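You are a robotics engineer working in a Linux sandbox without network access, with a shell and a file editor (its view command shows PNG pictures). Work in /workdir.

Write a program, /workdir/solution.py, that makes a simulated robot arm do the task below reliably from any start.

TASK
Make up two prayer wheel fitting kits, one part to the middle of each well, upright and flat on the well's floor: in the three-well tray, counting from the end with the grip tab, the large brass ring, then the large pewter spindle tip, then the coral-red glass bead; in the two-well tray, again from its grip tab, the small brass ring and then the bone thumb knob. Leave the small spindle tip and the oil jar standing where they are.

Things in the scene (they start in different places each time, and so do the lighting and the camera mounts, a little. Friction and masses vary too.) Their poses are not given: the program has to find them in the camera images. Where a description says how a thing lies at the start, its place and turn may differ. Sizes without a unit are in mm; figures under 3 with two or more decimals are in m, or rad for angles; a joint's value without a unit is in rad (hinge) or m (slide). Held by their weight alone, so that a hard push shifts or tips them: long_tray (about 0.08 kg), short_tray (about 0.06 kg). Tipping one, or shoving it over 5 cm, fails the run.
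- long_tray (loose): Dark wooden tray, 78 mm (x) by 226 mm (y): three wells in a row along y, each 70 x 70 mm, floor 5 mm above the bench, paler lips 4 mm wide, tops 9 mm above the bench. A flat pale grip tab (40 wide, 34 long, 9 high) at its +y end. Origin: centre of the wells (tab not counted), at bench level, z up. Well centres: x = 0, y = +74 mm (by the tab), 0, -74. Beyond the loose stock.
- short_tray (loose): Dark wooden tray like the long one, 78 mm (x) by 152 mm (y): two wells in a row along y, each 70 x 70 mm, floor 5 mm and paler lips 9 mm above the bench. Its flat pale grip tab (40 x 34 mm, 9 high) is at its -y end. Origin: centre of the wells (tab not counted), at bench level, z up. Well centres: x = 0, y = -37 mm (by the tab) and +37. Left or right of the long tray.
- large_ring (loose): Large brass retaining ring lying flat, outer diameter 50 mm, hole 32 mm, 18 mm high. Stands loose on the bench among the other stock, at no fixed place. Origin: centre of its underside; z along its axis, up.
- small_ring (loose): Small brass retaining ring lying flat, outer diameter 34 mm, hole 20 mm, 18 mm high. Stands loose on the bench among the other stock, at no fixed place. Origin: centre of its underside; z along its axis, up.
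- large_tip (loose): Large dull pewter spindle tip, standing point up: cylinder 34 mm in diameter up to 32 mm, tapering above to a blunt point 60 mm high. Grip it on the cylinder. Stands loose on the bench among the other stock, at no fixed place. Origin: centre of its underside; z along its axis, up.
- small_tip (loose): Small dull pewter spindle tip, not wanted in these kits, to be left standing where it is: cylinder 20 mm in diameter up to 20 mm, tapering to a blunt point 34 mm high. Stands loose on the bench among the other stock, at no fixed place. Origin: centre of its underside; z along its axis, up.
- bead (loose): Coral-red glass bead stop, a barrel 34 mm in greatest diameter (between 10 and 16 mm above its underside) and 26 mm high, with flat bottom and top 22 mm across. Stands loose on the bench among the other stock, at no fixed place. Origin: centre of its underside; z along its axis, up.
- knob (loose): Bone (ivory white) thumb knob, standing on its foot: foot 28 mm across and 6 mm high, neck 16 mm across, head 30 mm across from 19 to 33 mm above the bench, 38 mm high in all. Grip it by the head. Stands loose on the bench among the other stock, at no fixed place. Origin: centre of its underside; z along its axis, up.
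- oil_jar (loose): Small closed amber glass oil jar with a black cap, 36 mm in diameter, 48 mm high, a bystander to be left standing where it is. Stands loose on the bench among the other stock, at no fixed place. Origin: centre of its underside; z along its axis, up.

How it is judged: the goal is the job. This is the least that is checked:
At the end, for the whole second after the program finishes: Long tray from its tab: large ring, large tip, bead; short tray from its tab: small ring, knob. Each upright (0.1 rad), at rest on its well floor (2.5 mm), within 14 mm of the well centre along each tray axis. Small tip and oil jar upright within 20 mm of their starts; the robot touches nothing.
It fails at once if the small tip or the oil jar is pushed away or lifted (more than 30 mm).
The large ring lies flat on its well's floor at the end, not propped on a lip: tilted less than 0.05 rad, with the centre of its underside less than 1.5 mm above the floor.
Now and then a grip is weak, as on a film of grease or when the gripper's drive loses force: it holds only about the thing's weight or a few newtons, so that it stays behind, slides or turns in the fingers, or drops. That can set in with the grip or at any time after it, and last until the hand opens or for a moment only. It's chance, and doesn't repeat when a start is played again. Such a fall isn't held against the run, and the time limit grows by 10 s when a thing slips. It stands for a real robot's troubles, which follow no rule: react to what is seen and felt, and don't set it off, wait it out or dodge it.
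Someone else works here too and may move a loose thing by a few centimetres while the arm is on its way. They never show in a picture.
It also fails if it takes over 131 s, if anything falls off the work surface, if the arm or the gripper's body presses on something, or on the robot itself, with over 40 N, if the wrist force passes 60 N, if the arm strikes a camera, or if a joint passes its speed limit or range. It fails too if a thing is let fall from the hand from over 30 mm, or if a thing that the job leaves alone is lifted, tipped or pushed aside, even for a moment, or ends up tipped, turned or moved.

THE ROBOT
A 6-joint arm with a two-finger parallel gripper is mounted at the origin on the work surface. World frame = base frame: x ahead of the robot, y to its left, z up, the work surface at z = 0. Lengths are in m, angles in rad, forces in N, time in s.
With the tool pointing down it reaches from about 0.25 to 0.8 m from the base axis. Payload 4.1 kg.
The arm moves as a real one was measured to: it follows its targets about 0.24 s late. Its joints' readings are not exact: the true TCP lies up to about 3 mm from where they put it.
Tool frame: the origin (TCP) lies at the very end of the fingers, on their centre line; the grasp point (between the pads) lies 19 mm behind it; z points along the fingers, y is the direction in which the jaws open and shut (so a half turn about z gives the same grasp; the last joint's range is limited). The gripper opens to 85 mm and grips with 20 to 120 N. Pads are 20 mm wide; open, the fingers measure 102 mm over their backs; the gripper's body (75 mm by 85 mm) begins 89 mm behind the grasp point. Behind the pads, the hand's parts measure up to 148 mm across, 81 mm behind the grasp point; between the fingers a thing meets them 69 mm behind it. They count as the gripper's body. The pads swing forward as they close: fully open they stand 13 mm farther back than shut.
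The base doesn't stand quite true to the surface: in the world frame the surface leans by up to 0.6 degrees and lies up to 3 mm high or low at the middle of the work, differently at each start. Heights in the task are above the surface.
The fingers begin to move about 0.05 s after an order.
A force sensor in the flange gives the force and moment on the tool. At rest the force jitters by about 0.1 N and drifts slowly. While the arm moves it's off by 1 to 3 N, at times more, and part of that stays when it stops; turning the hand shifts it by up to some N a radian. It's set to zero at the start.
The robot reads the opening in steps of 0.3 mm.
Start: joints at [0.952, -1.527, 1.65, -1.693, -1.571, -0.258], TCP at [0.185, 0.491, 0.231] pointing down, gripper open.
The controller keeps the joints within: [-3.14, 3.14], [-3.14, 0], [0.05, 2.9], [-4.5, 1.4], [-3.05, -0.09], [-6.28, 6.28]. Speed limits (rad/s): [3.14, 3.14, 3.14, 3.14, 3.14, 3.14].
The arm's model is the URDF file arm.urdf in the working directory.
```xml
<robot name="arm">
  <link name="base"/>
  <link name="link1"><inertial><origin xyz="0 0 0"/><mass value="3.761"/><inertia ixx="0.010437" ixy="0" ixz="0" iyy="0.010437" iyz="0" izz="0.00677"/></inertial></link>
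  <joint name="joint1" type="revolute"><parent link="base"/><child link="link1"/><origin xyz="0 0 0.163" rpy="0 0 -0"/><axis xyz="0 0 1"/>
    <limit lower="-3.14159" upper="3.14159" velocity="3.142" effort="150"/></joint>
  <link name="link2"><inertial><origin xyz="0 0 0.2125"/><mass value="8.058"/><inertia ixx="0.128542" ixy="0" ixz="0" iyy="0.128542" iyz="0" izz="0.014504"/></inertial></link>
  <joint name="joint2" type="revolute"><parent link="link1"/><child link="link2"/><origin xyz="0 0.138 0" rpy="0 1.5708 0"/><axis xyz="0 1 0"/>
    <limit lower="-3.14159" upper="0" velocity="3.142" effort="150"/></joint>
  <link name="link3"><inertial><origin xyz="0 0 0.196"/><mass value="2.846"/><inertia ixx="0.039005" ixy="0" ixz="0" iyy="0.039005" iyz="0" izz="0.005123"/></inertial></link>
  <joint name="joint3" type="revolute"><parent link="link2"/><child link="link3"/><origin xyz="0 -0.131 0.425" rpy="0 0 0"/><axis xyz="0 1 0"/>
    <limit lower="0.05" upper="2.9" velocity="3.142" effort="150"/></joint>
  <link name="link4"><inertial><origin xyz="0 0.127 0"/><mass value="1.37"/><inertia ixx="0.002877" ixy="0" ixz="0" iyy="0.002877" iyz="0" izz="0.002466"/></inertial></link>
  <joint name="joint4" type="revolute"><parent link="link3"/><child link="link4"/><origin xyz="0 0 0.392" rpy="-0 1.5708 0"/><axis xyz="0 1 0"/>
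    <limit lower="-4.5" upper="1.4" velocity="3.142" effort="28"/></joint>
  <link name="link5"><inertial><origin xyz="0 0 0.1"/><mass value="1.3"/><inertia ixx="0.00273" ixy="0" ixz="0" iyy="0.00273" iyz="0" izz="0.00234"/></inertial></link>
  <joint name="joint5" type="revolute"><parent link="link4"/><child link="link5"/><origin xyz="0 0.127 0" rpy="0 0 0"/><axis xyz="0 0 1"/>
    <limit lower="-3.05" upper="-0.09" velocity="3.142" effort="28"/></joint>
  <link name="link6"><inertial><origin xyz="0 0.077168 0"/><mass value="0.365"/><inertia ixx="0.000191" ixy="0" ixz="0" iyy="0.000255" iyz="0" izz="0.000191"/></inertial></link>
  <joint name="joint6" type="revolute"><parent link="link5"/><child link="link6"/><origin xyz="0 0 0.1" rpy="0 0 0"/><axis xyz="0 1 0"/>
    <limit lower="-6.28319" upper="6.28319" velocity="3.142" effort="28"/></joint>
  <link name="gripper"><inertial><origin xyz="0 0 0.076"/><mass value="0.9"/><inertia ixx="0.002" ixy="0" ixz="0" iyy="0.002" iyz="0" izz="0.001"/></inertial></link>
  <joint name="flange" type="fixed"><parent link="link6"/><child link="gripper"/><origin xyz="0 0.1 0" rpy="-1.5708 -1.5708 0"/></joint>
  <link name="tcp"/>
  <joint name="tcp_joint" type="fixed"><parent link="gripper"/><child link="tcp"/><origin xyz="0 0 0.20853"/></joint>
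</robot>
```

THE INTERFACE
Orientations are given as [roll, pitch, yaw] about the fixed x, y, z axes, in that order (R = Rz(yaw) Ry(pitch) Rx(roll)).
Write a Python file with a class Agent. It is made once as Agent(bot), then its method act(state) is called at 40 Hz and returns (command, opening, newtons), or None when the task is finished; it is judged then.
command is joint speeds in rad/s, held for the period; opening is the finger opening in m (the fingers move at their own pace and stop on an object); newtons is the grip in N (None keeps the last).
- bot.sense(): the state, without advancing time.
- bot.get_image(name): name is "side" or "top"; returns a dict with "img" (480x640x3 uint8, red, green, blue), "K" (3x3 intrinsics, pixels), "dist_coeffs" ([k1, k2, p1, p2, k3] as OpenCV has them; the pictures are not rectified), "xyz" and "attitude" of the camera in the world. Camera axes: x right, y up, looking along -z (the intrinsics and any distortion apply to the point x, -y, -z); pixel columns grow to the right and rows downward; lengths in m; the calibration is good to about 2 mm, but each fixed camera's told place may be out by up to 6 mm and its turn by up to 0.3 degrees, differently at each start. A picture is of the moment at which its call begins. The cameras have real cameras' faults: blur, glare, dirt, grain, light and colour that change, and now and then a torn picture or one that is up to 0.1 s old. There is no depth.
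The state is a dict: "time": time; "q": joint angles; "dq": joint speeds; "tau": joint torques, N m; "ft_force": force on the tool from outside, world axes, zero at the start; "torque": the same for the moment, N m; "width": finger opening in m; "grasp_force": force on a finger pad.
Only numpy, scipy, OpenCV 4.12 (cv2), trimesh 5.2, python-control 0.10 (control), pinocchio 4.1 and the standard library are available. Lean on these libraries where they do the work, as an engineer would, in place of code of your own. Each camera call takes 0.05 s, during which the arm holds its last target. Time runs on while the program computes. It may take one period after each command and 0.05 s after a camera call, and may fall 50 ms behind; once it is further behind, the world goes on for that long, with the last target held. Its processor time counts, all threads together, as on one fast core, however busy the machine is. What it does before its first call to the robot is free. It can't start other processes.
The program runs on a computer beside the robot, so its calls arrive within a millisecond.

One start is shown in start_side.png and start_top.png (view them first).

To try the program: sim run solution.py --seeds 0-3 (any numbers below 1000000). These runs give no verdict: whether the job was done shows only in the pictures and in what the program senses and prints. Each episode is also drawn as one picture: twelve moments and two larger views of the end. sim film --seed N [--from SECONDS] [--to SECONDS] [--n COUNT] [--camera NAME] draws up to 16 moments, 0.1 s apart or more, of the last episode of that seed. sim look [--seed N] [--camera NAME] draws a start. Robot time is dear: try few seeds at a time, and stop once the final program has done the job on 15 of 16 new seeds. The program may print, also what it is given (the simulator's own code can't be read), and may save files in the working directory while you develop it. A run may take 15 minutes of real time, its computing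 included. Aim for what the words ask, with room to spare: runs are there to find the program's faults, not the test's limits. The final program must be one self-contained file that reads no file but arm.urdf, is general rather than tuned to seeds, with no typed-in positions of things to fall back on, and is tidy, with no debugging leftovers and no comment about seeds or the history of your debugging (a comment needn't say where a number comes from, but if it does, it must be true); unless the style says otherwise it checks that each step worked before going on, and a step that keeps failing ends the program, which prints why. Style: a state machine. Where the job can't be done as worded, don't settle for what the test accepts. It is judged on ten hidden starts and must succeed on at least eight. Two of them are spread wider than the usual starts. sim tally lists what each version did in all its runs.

View /workdir/start_side.png

View /workdir/start_top.png

```bash
cd /workdir; ls -la; cat arm.urdf | head -50; sim --help; nproc; python3 --version
```

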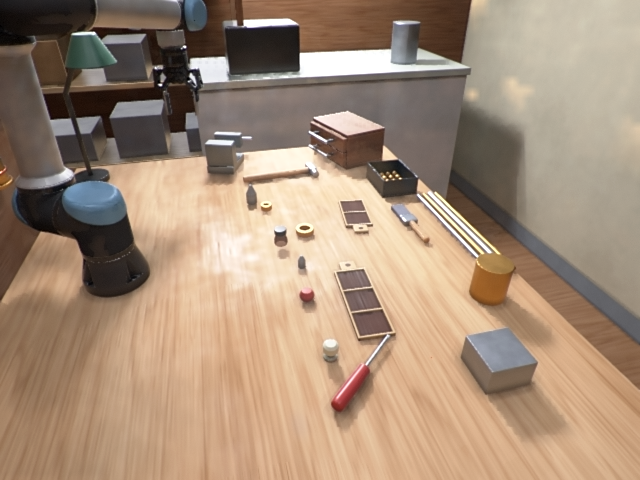

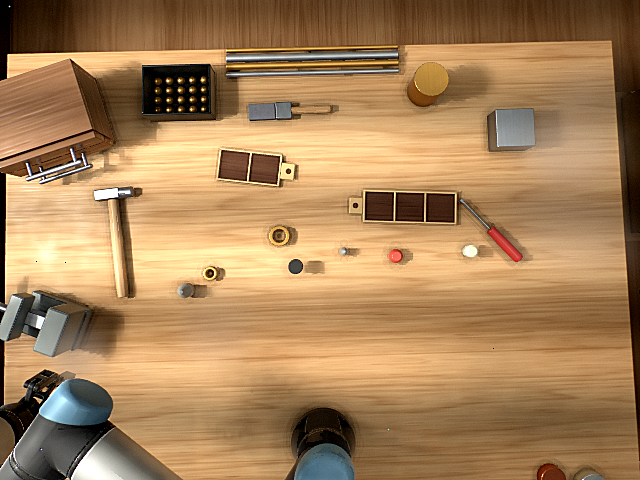

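```text
total 872
drwxr-xr-x  3 agent agent   4096 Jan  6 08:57 .
drwxr-xr-x 23 root  root    4096 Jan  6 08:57 ..
-rw-r--r--  1 agent agent   2854 Jan  1  1970 arm.urdf
drwxr-xr-x  2 agent agent   4096 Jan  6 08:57 pics
-rw-r--r--  1 agent agent 383804 Jan  1  1970 start_side.png
-rw-r--r--  1 agent agent 490530 Jan  1  1970 start_top.png
<robot name="arm">
  <link name="base"/>
  <link name="link1"><inertial><origin xyz="0 0 0"/><mass value="3.761"/><inertia ixx="0.010437" ixy="0" ixz="0" iyy="0.010437" iyz="0" izz="0.00677"/></inertial></link>
  <joint name="joint1" type="revolute"><parent link="base"/><child link="link1"/><origin xyz="0 0 0.163" rpy="0 0 -0"/><axis xyz="0 0 1"/>
    <limit lower="-3.14159" upper="3.14159" velocity="3.142" effort="150"/></joint>
  <link name="link2"><inertial><origin xyz="0 0 0.2125"/><mass value="8.058"/><inertia ixx="0.128542" ixy="0" ixz="0" iyy="0.128542" iyz="0" izz="0.014504"/></inertial></link>
  <joint name="joint2" type="revolute"><parent link="link1"/><child link="link2"/><origin xyz="0 0.138 0" rpy="0 1.5708 0"/><axis xyz="0 1 0"/>
    <limit lower="-3.14159" upper="0" velocity="3.142" effort="150"/></joint>
  <link name="link3"><inertial><origin xyz="0 0 0.196"/><mass value="2.846"/><inertia ixx="0.039005" ixy="0" ixz="0" iyy="0.039005" iyz="0" izz="0.005123"/></inertial></link>
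  <joint name="joint3" type="revolute"><parent link="link2"/><child link="link3"/><origin xyz="0 -0.131 0.425" rpy="0 0 0"/><axis xyz="0 1 0"/>
    <limit lower="0.05" upper="2.9" velocity="3.142" effort="150"/></joint>
  <link name="link4"><inertial><origin xyz="0 0.127 0"/><mass value="1.37"/><inertia ixx="0.002877" ixy="0" ixz="0" iyy="0.002877" iyz="0" izz="0.002466"/></inertial></link>
  <joint name="joint4" type="revolute"><parent link="link3"/><child link="link4"/><origin xyz="0 0 0.392" rpy="-0 1.5708 0"/><axis xyz="0 1 0"/>
    <limit lower="-4.5" upper="1.4" velocity="3.142" effort="28"/></joint>
  <link name="link5"><inertial><origin xyz="0 0 0.1"/><mass value="1.3"/><inertia ixx="0.00273" ixy="0" ixz="0" iyy="0.00273" iyz="0" izz="0.00234"/></inertial></link>
  <joint name="joint5" type="revolute"><parent link="link4"/><child link="link5"/><origin xyz="0 0.127 0" rpy="0 0 0"/><axis xyz="0 0 1"/>
    <limit lower="-3.05" upper="-0.09" velocity="3.142" effort="28"/></joint>
  <link name="link6"><inertial><origin xyz="0 0.077168 0"/><mass value="0.365"/><inertia ixx="0.000191" ixy="0" ixz="0" iyy="0.000255" iyz="0" izz="0.000191"/></inertial></link>
  <joint name="joint6" type="revolute"><parent link="link5"/><child link="link6"/><origin xyz="0 0 0.1" rpy="0 0 0"/><axis xyz="0 1 0"/>
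    <limit lower="-6.28319" upper="6.28319" velocity="3.142" effort="28"/></joint>
  <link name="gripper"><inertial><origin xyz="0 0 0.076"/><mass value="0.9"/><inertia ixx="0.002" ixy="0" ixz="0" iyy="0.002" iyz="0" izz="0.001"/></inertial></link>
  <joint name="flange" type="fixed"><parent link="link6"/><child link="gripper"/><origin xyz="0 0.1 0" rpy="-1.5708 -1.5708 0"/></joint>
  <link name="tcp"/>
  <joint name="tcp_joint" type="fixed"><parent link="gripper"/><child link="tcp"/><origin xyz="0 0 0.20853"/></joint>
</robot>usage: sim [-h] {run,look,film,tally} ...

positional arguments:
  {run,look,film,tally}

options:
  -h, --help            show this help message and exit
4
Python 3.13.15
```

```bash
cd /workdir; for c in run look film tally; do sim $c --help; done; ls pics; sim look --seed 1; ls -la . pics
```

```text
usage: sim run [-h] [--seeds SEEDS] [--film] program

positional arguments:
  program

options:
  -h, --help     show this help message and exit
  --seeds SEEDS
  --film
usage: sim look [-h] [--seed SEED] [--camera CAMERA]

options:
  -h, --help       show this help message and exit
  --seed SEED
  --camera CAMERA
usage: sim film [-h] [--seed SEED] [--from START] [--to STOP] [--n N]
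                [--camera CAMERA]

options:
  -h, --help       show this help message and exit
  --seed SEED
  --from START
  --to STOP
  --n N
  --camera CAMERA
usage: sim tally [-h] [program]

positional arguments:
  program

options:
  -h, --help  show this help message and exit
picture: /workdir/pics/look_1.png
.:
total 872
drwxr-xr-x  3 agent agent   4096 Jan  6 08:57 .
drwxr-xr-x 23 root  root    4096 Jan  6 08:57 ..
-rw-r--r--  1 agent agent   2854 Jan  1  1970 arm.urdf
drwxr-xr-x  2 agent agent   4096 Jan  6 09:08 pics
-rw-r--r--  1 agent agent 383804 Jan  1  1970 start_side.png
-rw-r--r--  1 agent agent 490530 Jan  1  1970 start_top.png

pics:
total 392
drwxr-xr-x 2 agent agent   4096 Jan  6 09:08 .
drwxr-xr-x 3 agent agent   4096 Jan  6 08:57 ..
-rw-r--r-- 1 agent agent 391660 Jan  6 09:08 look_1.png
```

View /workdir/pics/look_1.png

```bash
cd /workdir; mkdir -p dev data; cat > dev/grab.py <<'E'
import numpy as np, pickle, time, os
class Agent:
    def __init__(s, bot):
        s.bot=bot; s.n=0; s.rec=[]
    def act(s, st):
        s.n+=1
        if s.n%3==1:
            s.rec.append({c:s.bot.get_image(c) for c in ('top','side')})
        if s.n>=10:
            k=len(os.listdir('data'))
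            pickle.dump(s.rec,open(f'data/g{time.time_ns()}.pkl','wb'))
            for c in ('top','side'): print(c,{k:(np.round(v,4).tolist()) for k,v in s.rec[0][c].items() if k!='img'})
            print(st)
            return None
        return np.zeros(6),0.085,None
E
time sim run dev/grab.py --seeds 0-1; ls -la data
```

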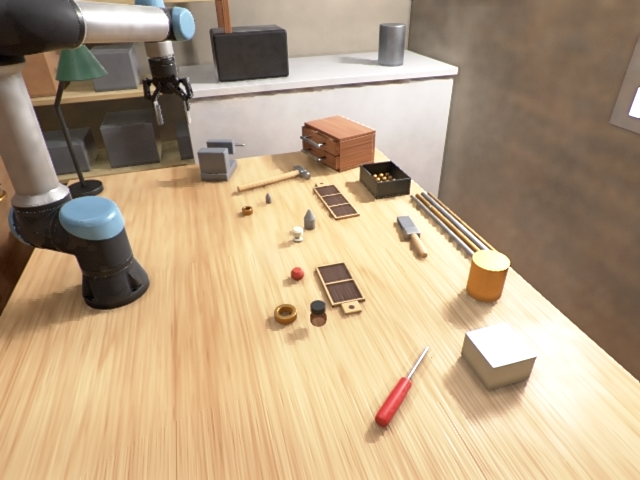

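```text
seed 0: ran (1.92 s)
  peaks (forces smoothed over 0.04 s; joint_speed as a share of its limit): {'wrist_N': 0.02, 'joint_speed': 0.0}
  printed:
    top {'K': [[489.59, 0.0, 316.41], [0.0, 489.59, 217.19], [0.0, 0.0, 1.0]], 'dist_coeffs': [0.0, 0.0, 0.0, 0.0, 0.0], 'xyz': [0.4426, -0.0054, 1.1764], 'attitude': [0.066, 0.0034, -1.5782]}
    side {'K': [[434.21, 0.0, 319.42], [0.0, 433.64, 237.98], [0.0, 0.0, 1.0]], 'dist_coeffs': [-0.0513, 0.063, -0.0003, 0.0013, -0.0217], 'xyz': [0.2645, -0.9419, 0.6295], 'attitude': [1.0251, -0.0059, -0.2614]}
    {'time': 0.525, 'q': array([ 0.951888, -1.527084,  1.649592, -1.6932  , -1.5708  , -0.258108]), 'dq': array([ 1.95623932e-05,  2.93399432e-04, -2.59924758e-04,  9.02266640e-04,
           -7.07697892e-04, -1.42062216e-04]), 'tau': array([-2.05137574e-02, -2.49409142e+01, -2.29296304e+01, -2.48194998e+00,
           -2.02657037e-02, -2.15840115e-02]), 'ft_force': array([-0.04330984, -0.04700955, -0.15042918]), 'torque': array([-0.00841439,  0.00492435,  0.00221536]), 'grasp_force': 0.0, 'width': 0.084952}
seed 1: ran (1.92 s)
  peaks (forces smoothed over 0.04 s; joint_speed as a share of its limit): {'wrist_N': 0.02, 'joint_speed': 0.0}
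  printed:
    top {'K': [[489.59, 0.0, 316.41], [0.0, 489.59, 217.19], [0.0, 0.0, 1.0]], 'dist_coeffs': [0.0, 0.0, 0.0, 0.0, 0.0], 'xyz': [0.4348, 0.0124, 1.1954], 'attitude': [0.0678, 0.0015, -1.591]}
    side {'K': [[434.21, 0.0, 319.42], [0.0, 433.64, 237.98], [0.0, 0.0, 1.0]], 'dist_coeffs': [-0.0513, 0.063, -0.0003, 0.0013, -0.0217], 'xyz': [0.2694, -0.9237, 0.6488], 'attitude': [1.0032, 0.0315, -0.2799]}
    {'time': 0.525, 'q': array([ 0.951888, -1.527108,  1.649616, -1.693188, -1.570812, -0.258108]), 'dq': array([ 0.00061567, -0.00047192,  0.00101834, -0.00099452,  0.00051923,
           -0.00042275]), 'tau': array([-2.50395589e-01, -2.45762414e+01, -2.29835352e+01, -2.54269683e+00,
           -1.80074843e-02,  1.71852880e-03]), 'ft_force': array([ 0.16873297,  0.00803892, -0.02332979]), 'torque': array([ 0.00445945, -0.00112481, -0.00100801]), 'grasp_force': 0.0, 'width': 0.084952}
seed 0 drawn, picture: /workdir/pics/film_2_0.png
seed 1 drawn, picture: /workdir/pics/film_2_1.png
2 run
total 14416
drwxr-xr-x 2 agent agent    4096 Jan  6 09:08 .
drwxr-xr-x 5 agent agent    4096 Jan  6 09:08 ..
-rw-r--r-- 1 agent agent 7375782 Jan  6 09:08 g1799226513867464878.pkl
-rw-r--r-- 1 agent agent 7375782 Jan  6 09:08 g1799226514099302254.pkl

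real	0m4.947s
user	0m0.021s
sys	0m0.003s
```

```bash
cd /workdir; sim run dev/grab.py --seeds 2-23 | grep -E "^seed.*ran|top \{" | cut -c1-250 | head -50; ls data | wc -l
cat > dev/ld.py <<'E'
import pickle,glob
def load():
    return [pickle.load(open(f,'rb')) for f in sorted(glob.glob('/workdir/data/g*.pkl'))]
E
cat > dev/m.py <<'E'
import cv2,numpy as np
from ld import load
D=load()
for k in range(2):
  for c,sl in (('top',np.s_[90:350,110:550]),('side',np.s_[140:400,110:550])):
    ims=[d[0][c]['img'][sl][...,::-1] for d in D[k*12:k*12+12]]
    cv2.imwrite(f'/workdir/pics/m_{c}{k}.png',np.vstack([np.hstack(ims[i*3:i*3+3]) for i in range(4)]))
E
python3 dev/m.py
```

View /workdir/pics/m_top0.png

View /workdir/pics/m_top1.png

View /workdir/pics/m_side0.png

```text
seed 2: ran (1.92 s)
    top {'K': [[489.59, 0.0, 316.41], [0.0, 489.59, 217.19], [0.0, 0.0, 1.0]], 'dist_coeffs': [0.0, 0.0, 0.0, 0.0, 0.0], 'xyz': [0.4342, 0.0204, 1.1995], 'attitude': [0.0731, -0.0188, -1.5562]}
seed 3: ran (1.92 s)
    top {'K': [[489.59, 0.0, 316.41], [0.0, 489.59, 217.19], [0.0, 0.0, 1.0]], 'dist_coeffs': [0.0, 0.0, 0.0, 0.0, 0.0], 'xyz': [0.4375, 0.0085, 1.1981], 'attitude': [0.0515, 0.0118, -1.5473]}
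seed 4: ran (1.92 s)
    top {'K': [[489.59, 0.0, 316.41], [0.0, 489.59, 217.19], [0.0, 0.0, 1.0]], 'dist_coeffs': [0.0, 0.0, 0.0, 0.0, 0.0], 'xyz': [0.433, 0.0008, 1.2017], 'attitude': [0.0741, 0.0134, -1.5588]}
seed 5: ran (1.92 s)
    top {'K': [[489.59, 0.0, 316.41], [0.0, 489.59, 217.19], [0.0, 0.0, 1.0]], 'dist_coeffs': [0.0, 0.0, 0.0, 0.0, 0.0], 'xyz': [0.4351, 0.0134, 1.1851], 'attitude': [0.0611, -0.0091, -1.587]}
seed 6: ran (1.92 s)
    top {'K': [[489.59, 0.0, 316.41], [0.0, 489.59, 217.19], [0.0, 0.0, 1.0]], 'dist_coeffs': [0.0, 0.0, 0.0, 0.0, 0.0], 'xyz': [0.4705, -0.0045, 1.191], 'attitude': [0.0428, -0.0006, -1.5581]}
seed 7: ran (1.92 s)
    top {'K': [[489.59, 0.0, 316.41], [0.0, 489.59, 217.19], [0.0, 0.0, 1.0]], 'dist_coeffs': [0.0, 0.0, 0.0, 0.0, 0.0], 'xyz': [0.4162, -0.0073, 1.1797], 'attitude': [0.0839, 0.0223, -1.5408]}
seed 8: ran (1.92 s)
    top {'K': [[489.59, 0.0, 316.41], [0.0, 489.59, 217.19], [0.0, 0.0, 1.0]], 'dist_coeffs': [0.0, 0.0, 0.0, 0.0, 0.0], 'xyz': [0.461, 0.0212, 1.1906], 'attitude': [0.0448, -0.0266, -1.5477]}
seed 9: ran (1.92 s)
    top {'K': [[489.59, 0.0, 316.41], [0.0, 489.59, 217.19], [0.0, 0.0, 1.0]], 'dist_coeffs': [0.0, 0.0, 0.0, 0.0, 0.0], 'xyz': [0.4433, 0.0153, 1.1993], 'attitude': [0.0691, -0.0065, -1.5979]}
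seed 10: ran (1.92 s)
    top {'K': [[489.59, 0.0, 316.41], [0.0, 489.59, 217.19], [0.0, 0.0, 1.0]], 'dist_coeffs': [0.0, 0.0, 0.0, 0.0, 0.0], 'xyz': [0.4699, -0.0025, 1.2069], 'attitude': [0.0199, -0.0028, -1.5464]}
seed 11: ran (1.92 s)
    top {'K': [[489.59, 0.0, 316.41], [0.0, 489.59, 217.19], [0.0, 0.0, 1.0]], 'dist_coeffs': [0.0, 0.0, 0.0, 0.0, 0.0], 'xyz': [0.4272, 0.0076, 1.2024], 'attitude': [0.0729, 0.0105, -1.5768]}
seed 12: ran (1.92 s)
    top {'K': [[489.59, 0.0, 316.41], [0.0, 489.59, 217.19], [0.0, 0.0, 1.0]], 'dist_coeffs': [0.0, 0.0, 0.0, 0.0, 0.0], 'xyz': [0.4367, 0.0241, 1.1888], 'attitude': [0.0683, -0.0192, -1.5669]}
seed 13: ran (1.92 s)
    top {'K': [[489.59, 0.0, 316.41], [0.0, 489.59, 217.19], [0.0, 0.0, 1.0]], 'dist_coeffs': [0.0, 0.0, 0.0, 0.0, 0.0], 'xyz': [0.4662, 0.0056, 1.2019], 'attitude': [0.0412, 0.005, -1.5813]}
seed 14: ran (1.92 s)
    top {'K': [[489.59, 0.0, 316.41], [0.0, 489.59, 217.19], [0.0, 0.0, 1.0]], 'dist_coeffs': [0.0, 0.0, 0.0, 0.0, 0.0], 'xyz': [0.4505, 0.0158, 1.192], 'attitude': [0.0362, -0.0125, -1.548]}
seed 15: ran (1.92 s)
    top {'K': [[489.59, 0.0, 316.41], [0.0, 489.59, 217.19], [0.0, 0.0, 1.0]], 'dist_coeffs': [0.0, 0.0, 0.0, 0.0, 0.0], 'xyz': [0.4302, 0.0065, 1.1975], 'attitude': [0.0633, 0.0135, -1.5542]}
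seed 16: ran (1.92 s)
    top {'K': [[489.59, 0.0, 316.41], [0.0, 489.59, 217.19], [0.0, 0.0, 1.0]], 'dist_coeffs': [0.0, 0.0, 0.0, 0.0, 0.0], 'xyz': [0.4376, -0.006, 1.1999], 'attitude': [0.0737, 0.0196, -1.5917]}
seed 17: ran (1.92 s)
    top {'K': [[489.59, 0.0, 316.41], [0.0, 489.59, 217.19], [0.0, 0.0, 1.0]], 'dist_coeffs': [0.0, 0.0, 0.0, 0.0, 0.0], 'xyz': [0.4603, 0.0142, 1.1861], 'attitude': [0.0351, 0.0115, -1.5524]}
seed 18: ran (1.92 s)
    top {'K': [[489.59, 0.0, 316.41], [0.0, 489.59, 217.19], [0.0, 0.0, 1.0]], 'dist_coeffs': [0.0, 0.0, 0.0, 0.0, 0.0], 'xyz': [0.4356, -0.0076, 1.1994], 'attitude': [0.0512, 0.023, -1.5461]}
seed 19: ran (1.92 s)
    top {'K': [[489.59, 0.0, 316.41], [0.0, 489.59, 217.19], [0.0, 0.0, 1.0]], 'dist_coeffs': [0.0, 0.0, 0.0, 0.0, 0.0], 'xyz': [0.4517, -0.002, 1.1936], 'attitude': [0.0629, 0.0011, -1.5674]}
seed 20: ran (1.92 s)
    top {'K': [[489.59, 0.0, 316.41], [0.0, 489.59, 217.19], [0.0, 0.0, 1.0]], 'dist_coeffs': [0.0, 0.0, 0.0, 0.0, 0.0], 'xyz': [0.4501, 0.0361, 1.2015], 'attitude': [0.0444, -0.0408, -1.5727]}
seed 21: ran (1.92 s)
    top {'K': [[489.59, 0.0, 316.41], [0.0, 489.59, 217.19], [0.0, 0.0, 1.0]], 'dist_coeffs': [0.0, 0.0, 0.0, 0.0, 0.0], 'xyz': [0.4673, 0.0333, 1.1868], 'attitude': [0.0541, -0.032, -1.5914]}
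seed 22: ran (1.92 s)
    top {'K': [[489.59, 0.0, 316.41], [0.0, 489.59, 217.19], [0.0, 0.0, 1.0]], 'dist_coeffs': [0.0, 0.0, 0.0, 0.0, 0.0], 'xyz': [0.4341, 0.0028, 1.1711], 'attitude': [0.0668, 0.0136, -1.5818]}
seed 23: ran (1.92 s)
    top {'K': [[489.59, 0.0, 316.41], [0.0, 489.59, 217.19], [0.0, 0.0, 1.0]], 'dist_coeffs': [0.0, 0.0, 0.0, 0.0, 0.0], 'xyz': [0.4434, 0.0215, 1.2104], 'attitude': [0.0472, -0.0157, -1.5544]}
24
```

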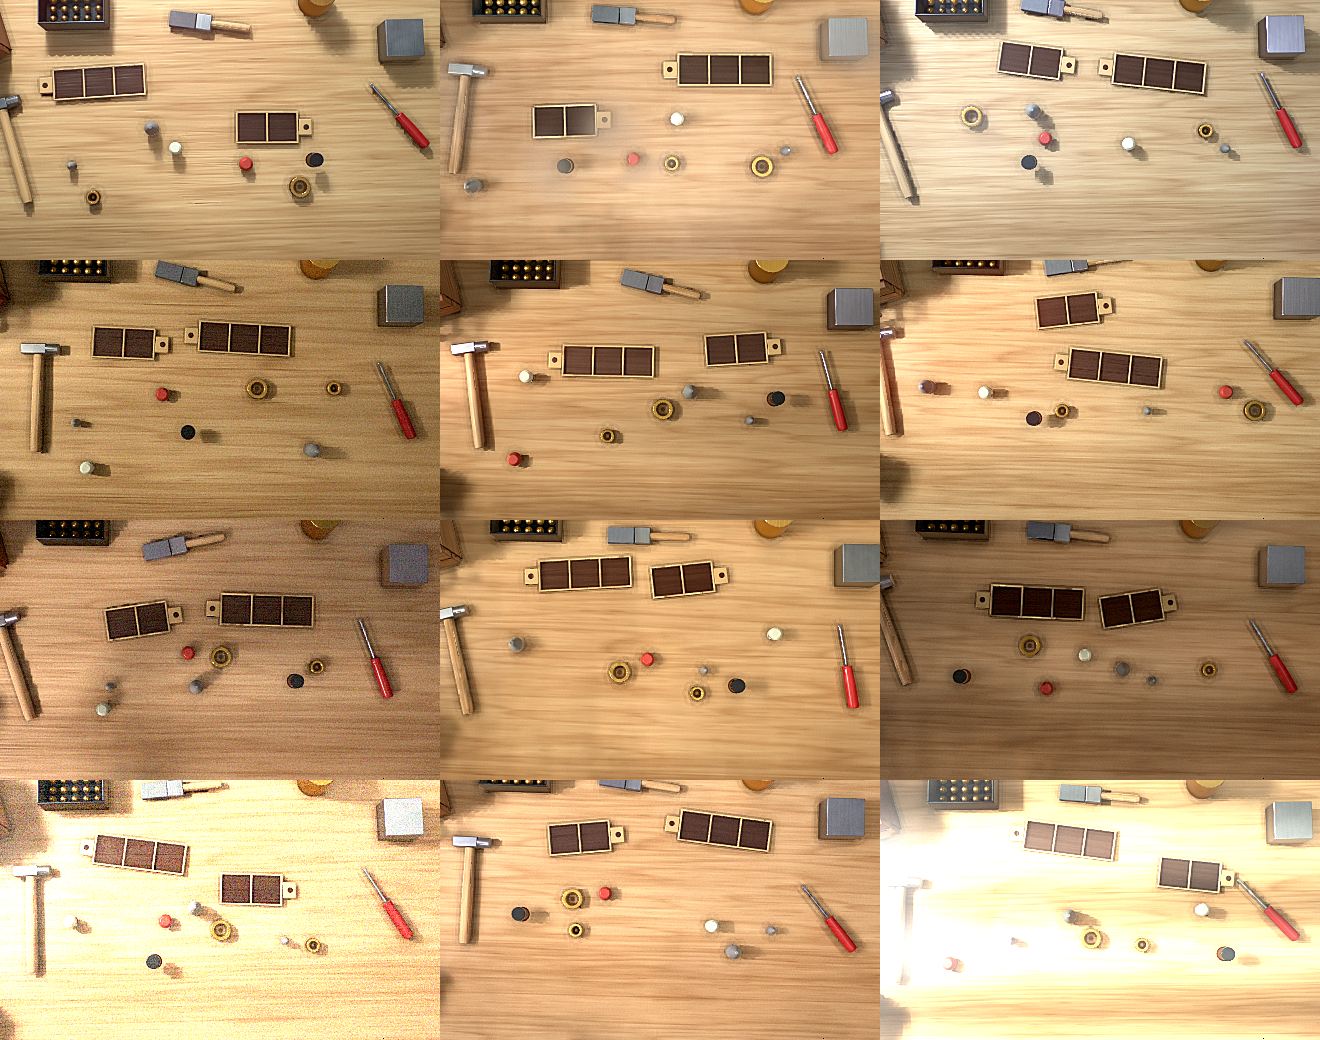

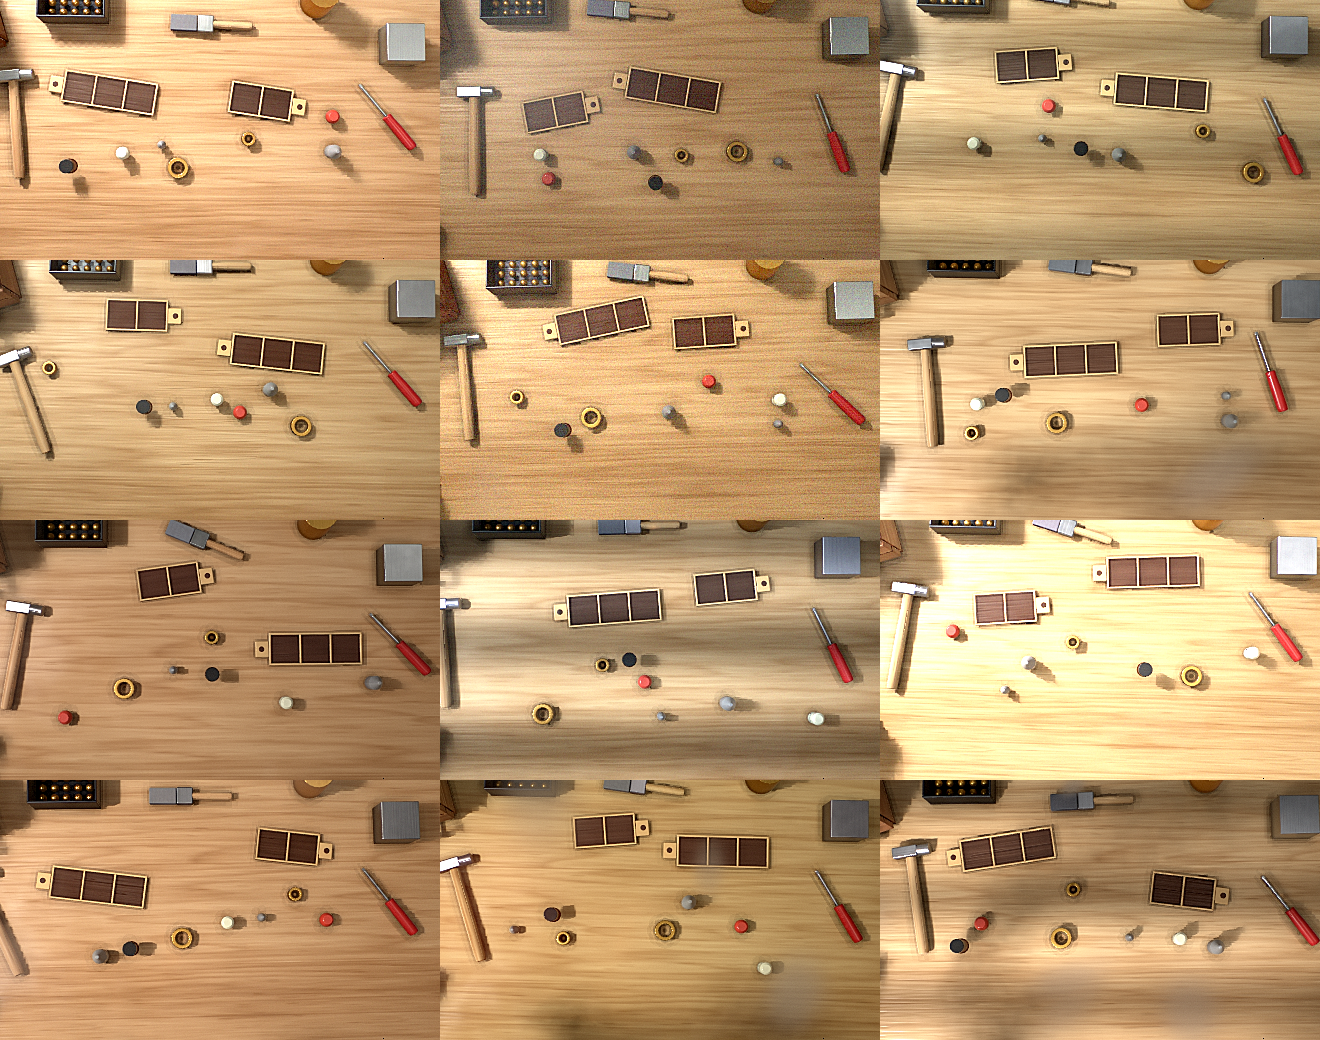

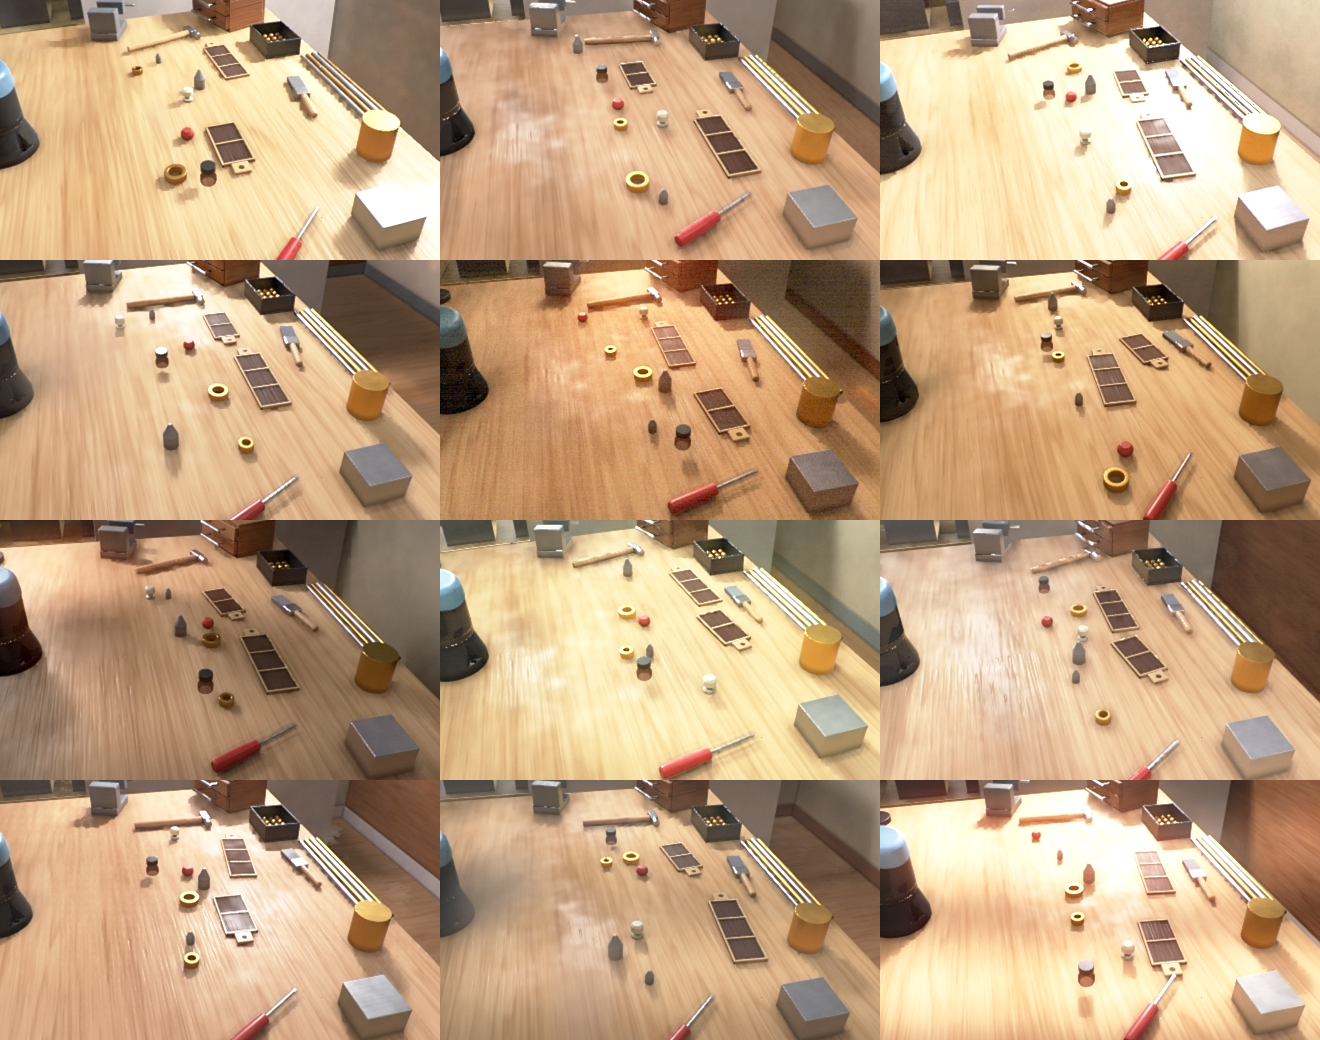

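```bash
cd /workdir; cat > dev/m2.py <<'E'
import cv2,numpy as np
from ld import load
D=load()
ims=[]
for k in (0,6,9,11):
  a=np.mean([f['top']['img'] for f in D[k]],0).astype(np.uint8)[150:300,150:490,::-1]
  ims.append(cv2.resize(a,None,fx=3,fy=3,interpolation=cv2.INTER_CUBIC))
cv2.imwrite('/workdir/pics/z.png',np.vstack([np.hstack(ims[:2]),np.hstack(ims[2:])]))
ims=[]
for k in (0,6,9,11):
  a=np.mean([f['side']['img'] for f in D[k]],0).astype(np.uint8)[170:370,210:410,::-1]
  ims.append(cv2.resize(a,None,fx=3,fy=3,interpolation=cv2.INTER_CUBIC))
cv2.imwrite('/workdir/pics/z2.png',np.vstack([np.hstack(ims[:2]),np.hstack(ims[2:])]))
for d in D: print([np.round([f[c]['img'].mean() for f in d],1) for c in ('top','side')], [np.round(np.std(d[0][c]['img']*1.-d[1][c]['img']),1) for c in ('top','side')])
E
python3 dev/m2.py; python3 -c "import torch" ; python3 -c "import sklearn"; python3 -c "import mujoco"; pip list 2>/dev/null; which gcc
```

View /workdir/pics/z.png

View /workdir/pics/z2.png

```text
[array([128.8, 128.8, 128.8, 128.8]), array([159. , 159.8, 158.9, 159.9])] [np.float64(3.0), np.float64(4.9)]
[array([139., 139., 139., 139.]), array([138.8, 138.8, 138.8, 138.8])] [np.float64(2.9), np.float64(1.3)]
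[array([150.1, 150.1, 150.1, 150.1]), array([189. , 188.9, 189. , 189. ])] [np.float64(2.8), np.float64(2.2)]
[array([96. , 96.3, 96.4, 96. ]), array([134.7, 134.7, 134.7, 134.7])] [np.float64(13.3), np.float64(1.3)]
[array([111.7, 112.1, 112.4, 111.6]), array([120.1, 121.2, 120.1, 121.2])] [np.float64(9.4), np.float64(7.0)]
[array([129.3, 129.3, 129.3, 129.3]), array([133., 133., 133., 133.])] [np.float64(5.0), np.float64(1.6)]
[array([106.2, 105.8, 105.8, 106.4]), array([106.7, 109.2, 106.1, 108.9])] [np.float64(15.9), np.float64(9.9)]
[array([126. , 125.9, 126. , 126. ]), array([171.5, 172.4, 171.4, 172.4])] [np.float64(3.2), np.float64(4.9)]
[array([77.1, 76.2, 77. , 76.9]), array([143.4, 143.4, 143.4, 143.4])] [np.float64(11.0), np.float64(1.6)]
[array([192.5, 192.4, 192.3, 192.4]), array([137.7, 137.2, 137.8, 137.2])] [np.float64(23.2), np.float64(2.3)]
[array([140.6, 140.6, 140.6, 140.6]), array([134.4, 133.8, 134.2, 134.1])] [np.float64(5.6), np.float64(14.2)]
[array([208.7, 211.4, 206.5, 209.7]), array([163.2, 168.3, 162.5, 168.5])] [np.float64(32.9), np.float64(33.4)]
[array([153.3, 153.3, 153.4, 153.3]), array([131.4, 127. , 131.5, 127.3])] [np.float64(5.7), np.float64(18.0)]
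[array([105.9, 105.8, 105.9, 105.9]), array([120.7, 120.8, 120.7, 120.8])] [np.float64(13.6), np.float64(1.3)]
[array([127.5, 130.2, 129.7, 127.6]), array([115.6, 115.3, 115.7, 115.3])] [np.float64(28.3), np.float64(2.5)]
[array([131.7, 131.7, 131.7, 131.7]), array([127. , 127.4, 126.9, 127.5])] [np.float64(4.3), np.float64(4.0)]
[array([138.2, 138.1, 138.2, 138.1]), array([143.5, 143.4, 143.4, 143.4])] [np.float64(15.1), np.float64(1.9)]
[array([133.2, 132.6, 133.2, 133.1]), array([124.9, 122.5, 125.4, 121.8])] [np.float64(8.5), np.float64(6.0)]
[array([101.8, 101.8, 101.8, 101.8]), array([135.1, 135.1, 135.1, 135.1])] [np.float64(3.1), np.float64(1.2)]
[array([123.1, 124.4, 120.1, 124. ]), array([127., 127., 127., 127.])] [np.float64(43.9), np.float64(1.2)]
[array([186.7, 186.7, 186.8, 186.8]), array([187.2, 187.2, 187.2, 187.2])] [np.float64(4.2), np.float64(1.8)]
[array([116.7, 116.7, 116.6, 116.7]), array([142.1, 142.2, 142.2, 142.2])] [np.float64(3.8), np.float64(6.3)]
[array([109.9, 109.9, 109.9, 109.9]), array([147.2, 147.3, 147.1, 147.3])] [np.float64(3.0), np.float64(3.7)]
[array([118.3, 118.5, 116.1, 118.9]), array([138.1, 137.8, 138.1, 137.9])] [np.float64(30.7), np.float64(2.0)]
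Traceback (most recent call last):
  File "<string>", line 1, in <module>
    import torch
ModuleNotFoundError: No module named 'torch'
Traceback (most recent call last):
  File "<string>", line 1, in <module>
    import sklearn
ModuleNotFoundError: No module named 'sklearn'
which: no gcc in (/usr/local/sbin:/usr/local/bin:/usr/sbin:/usr/bin:/sbin:/bin)
```

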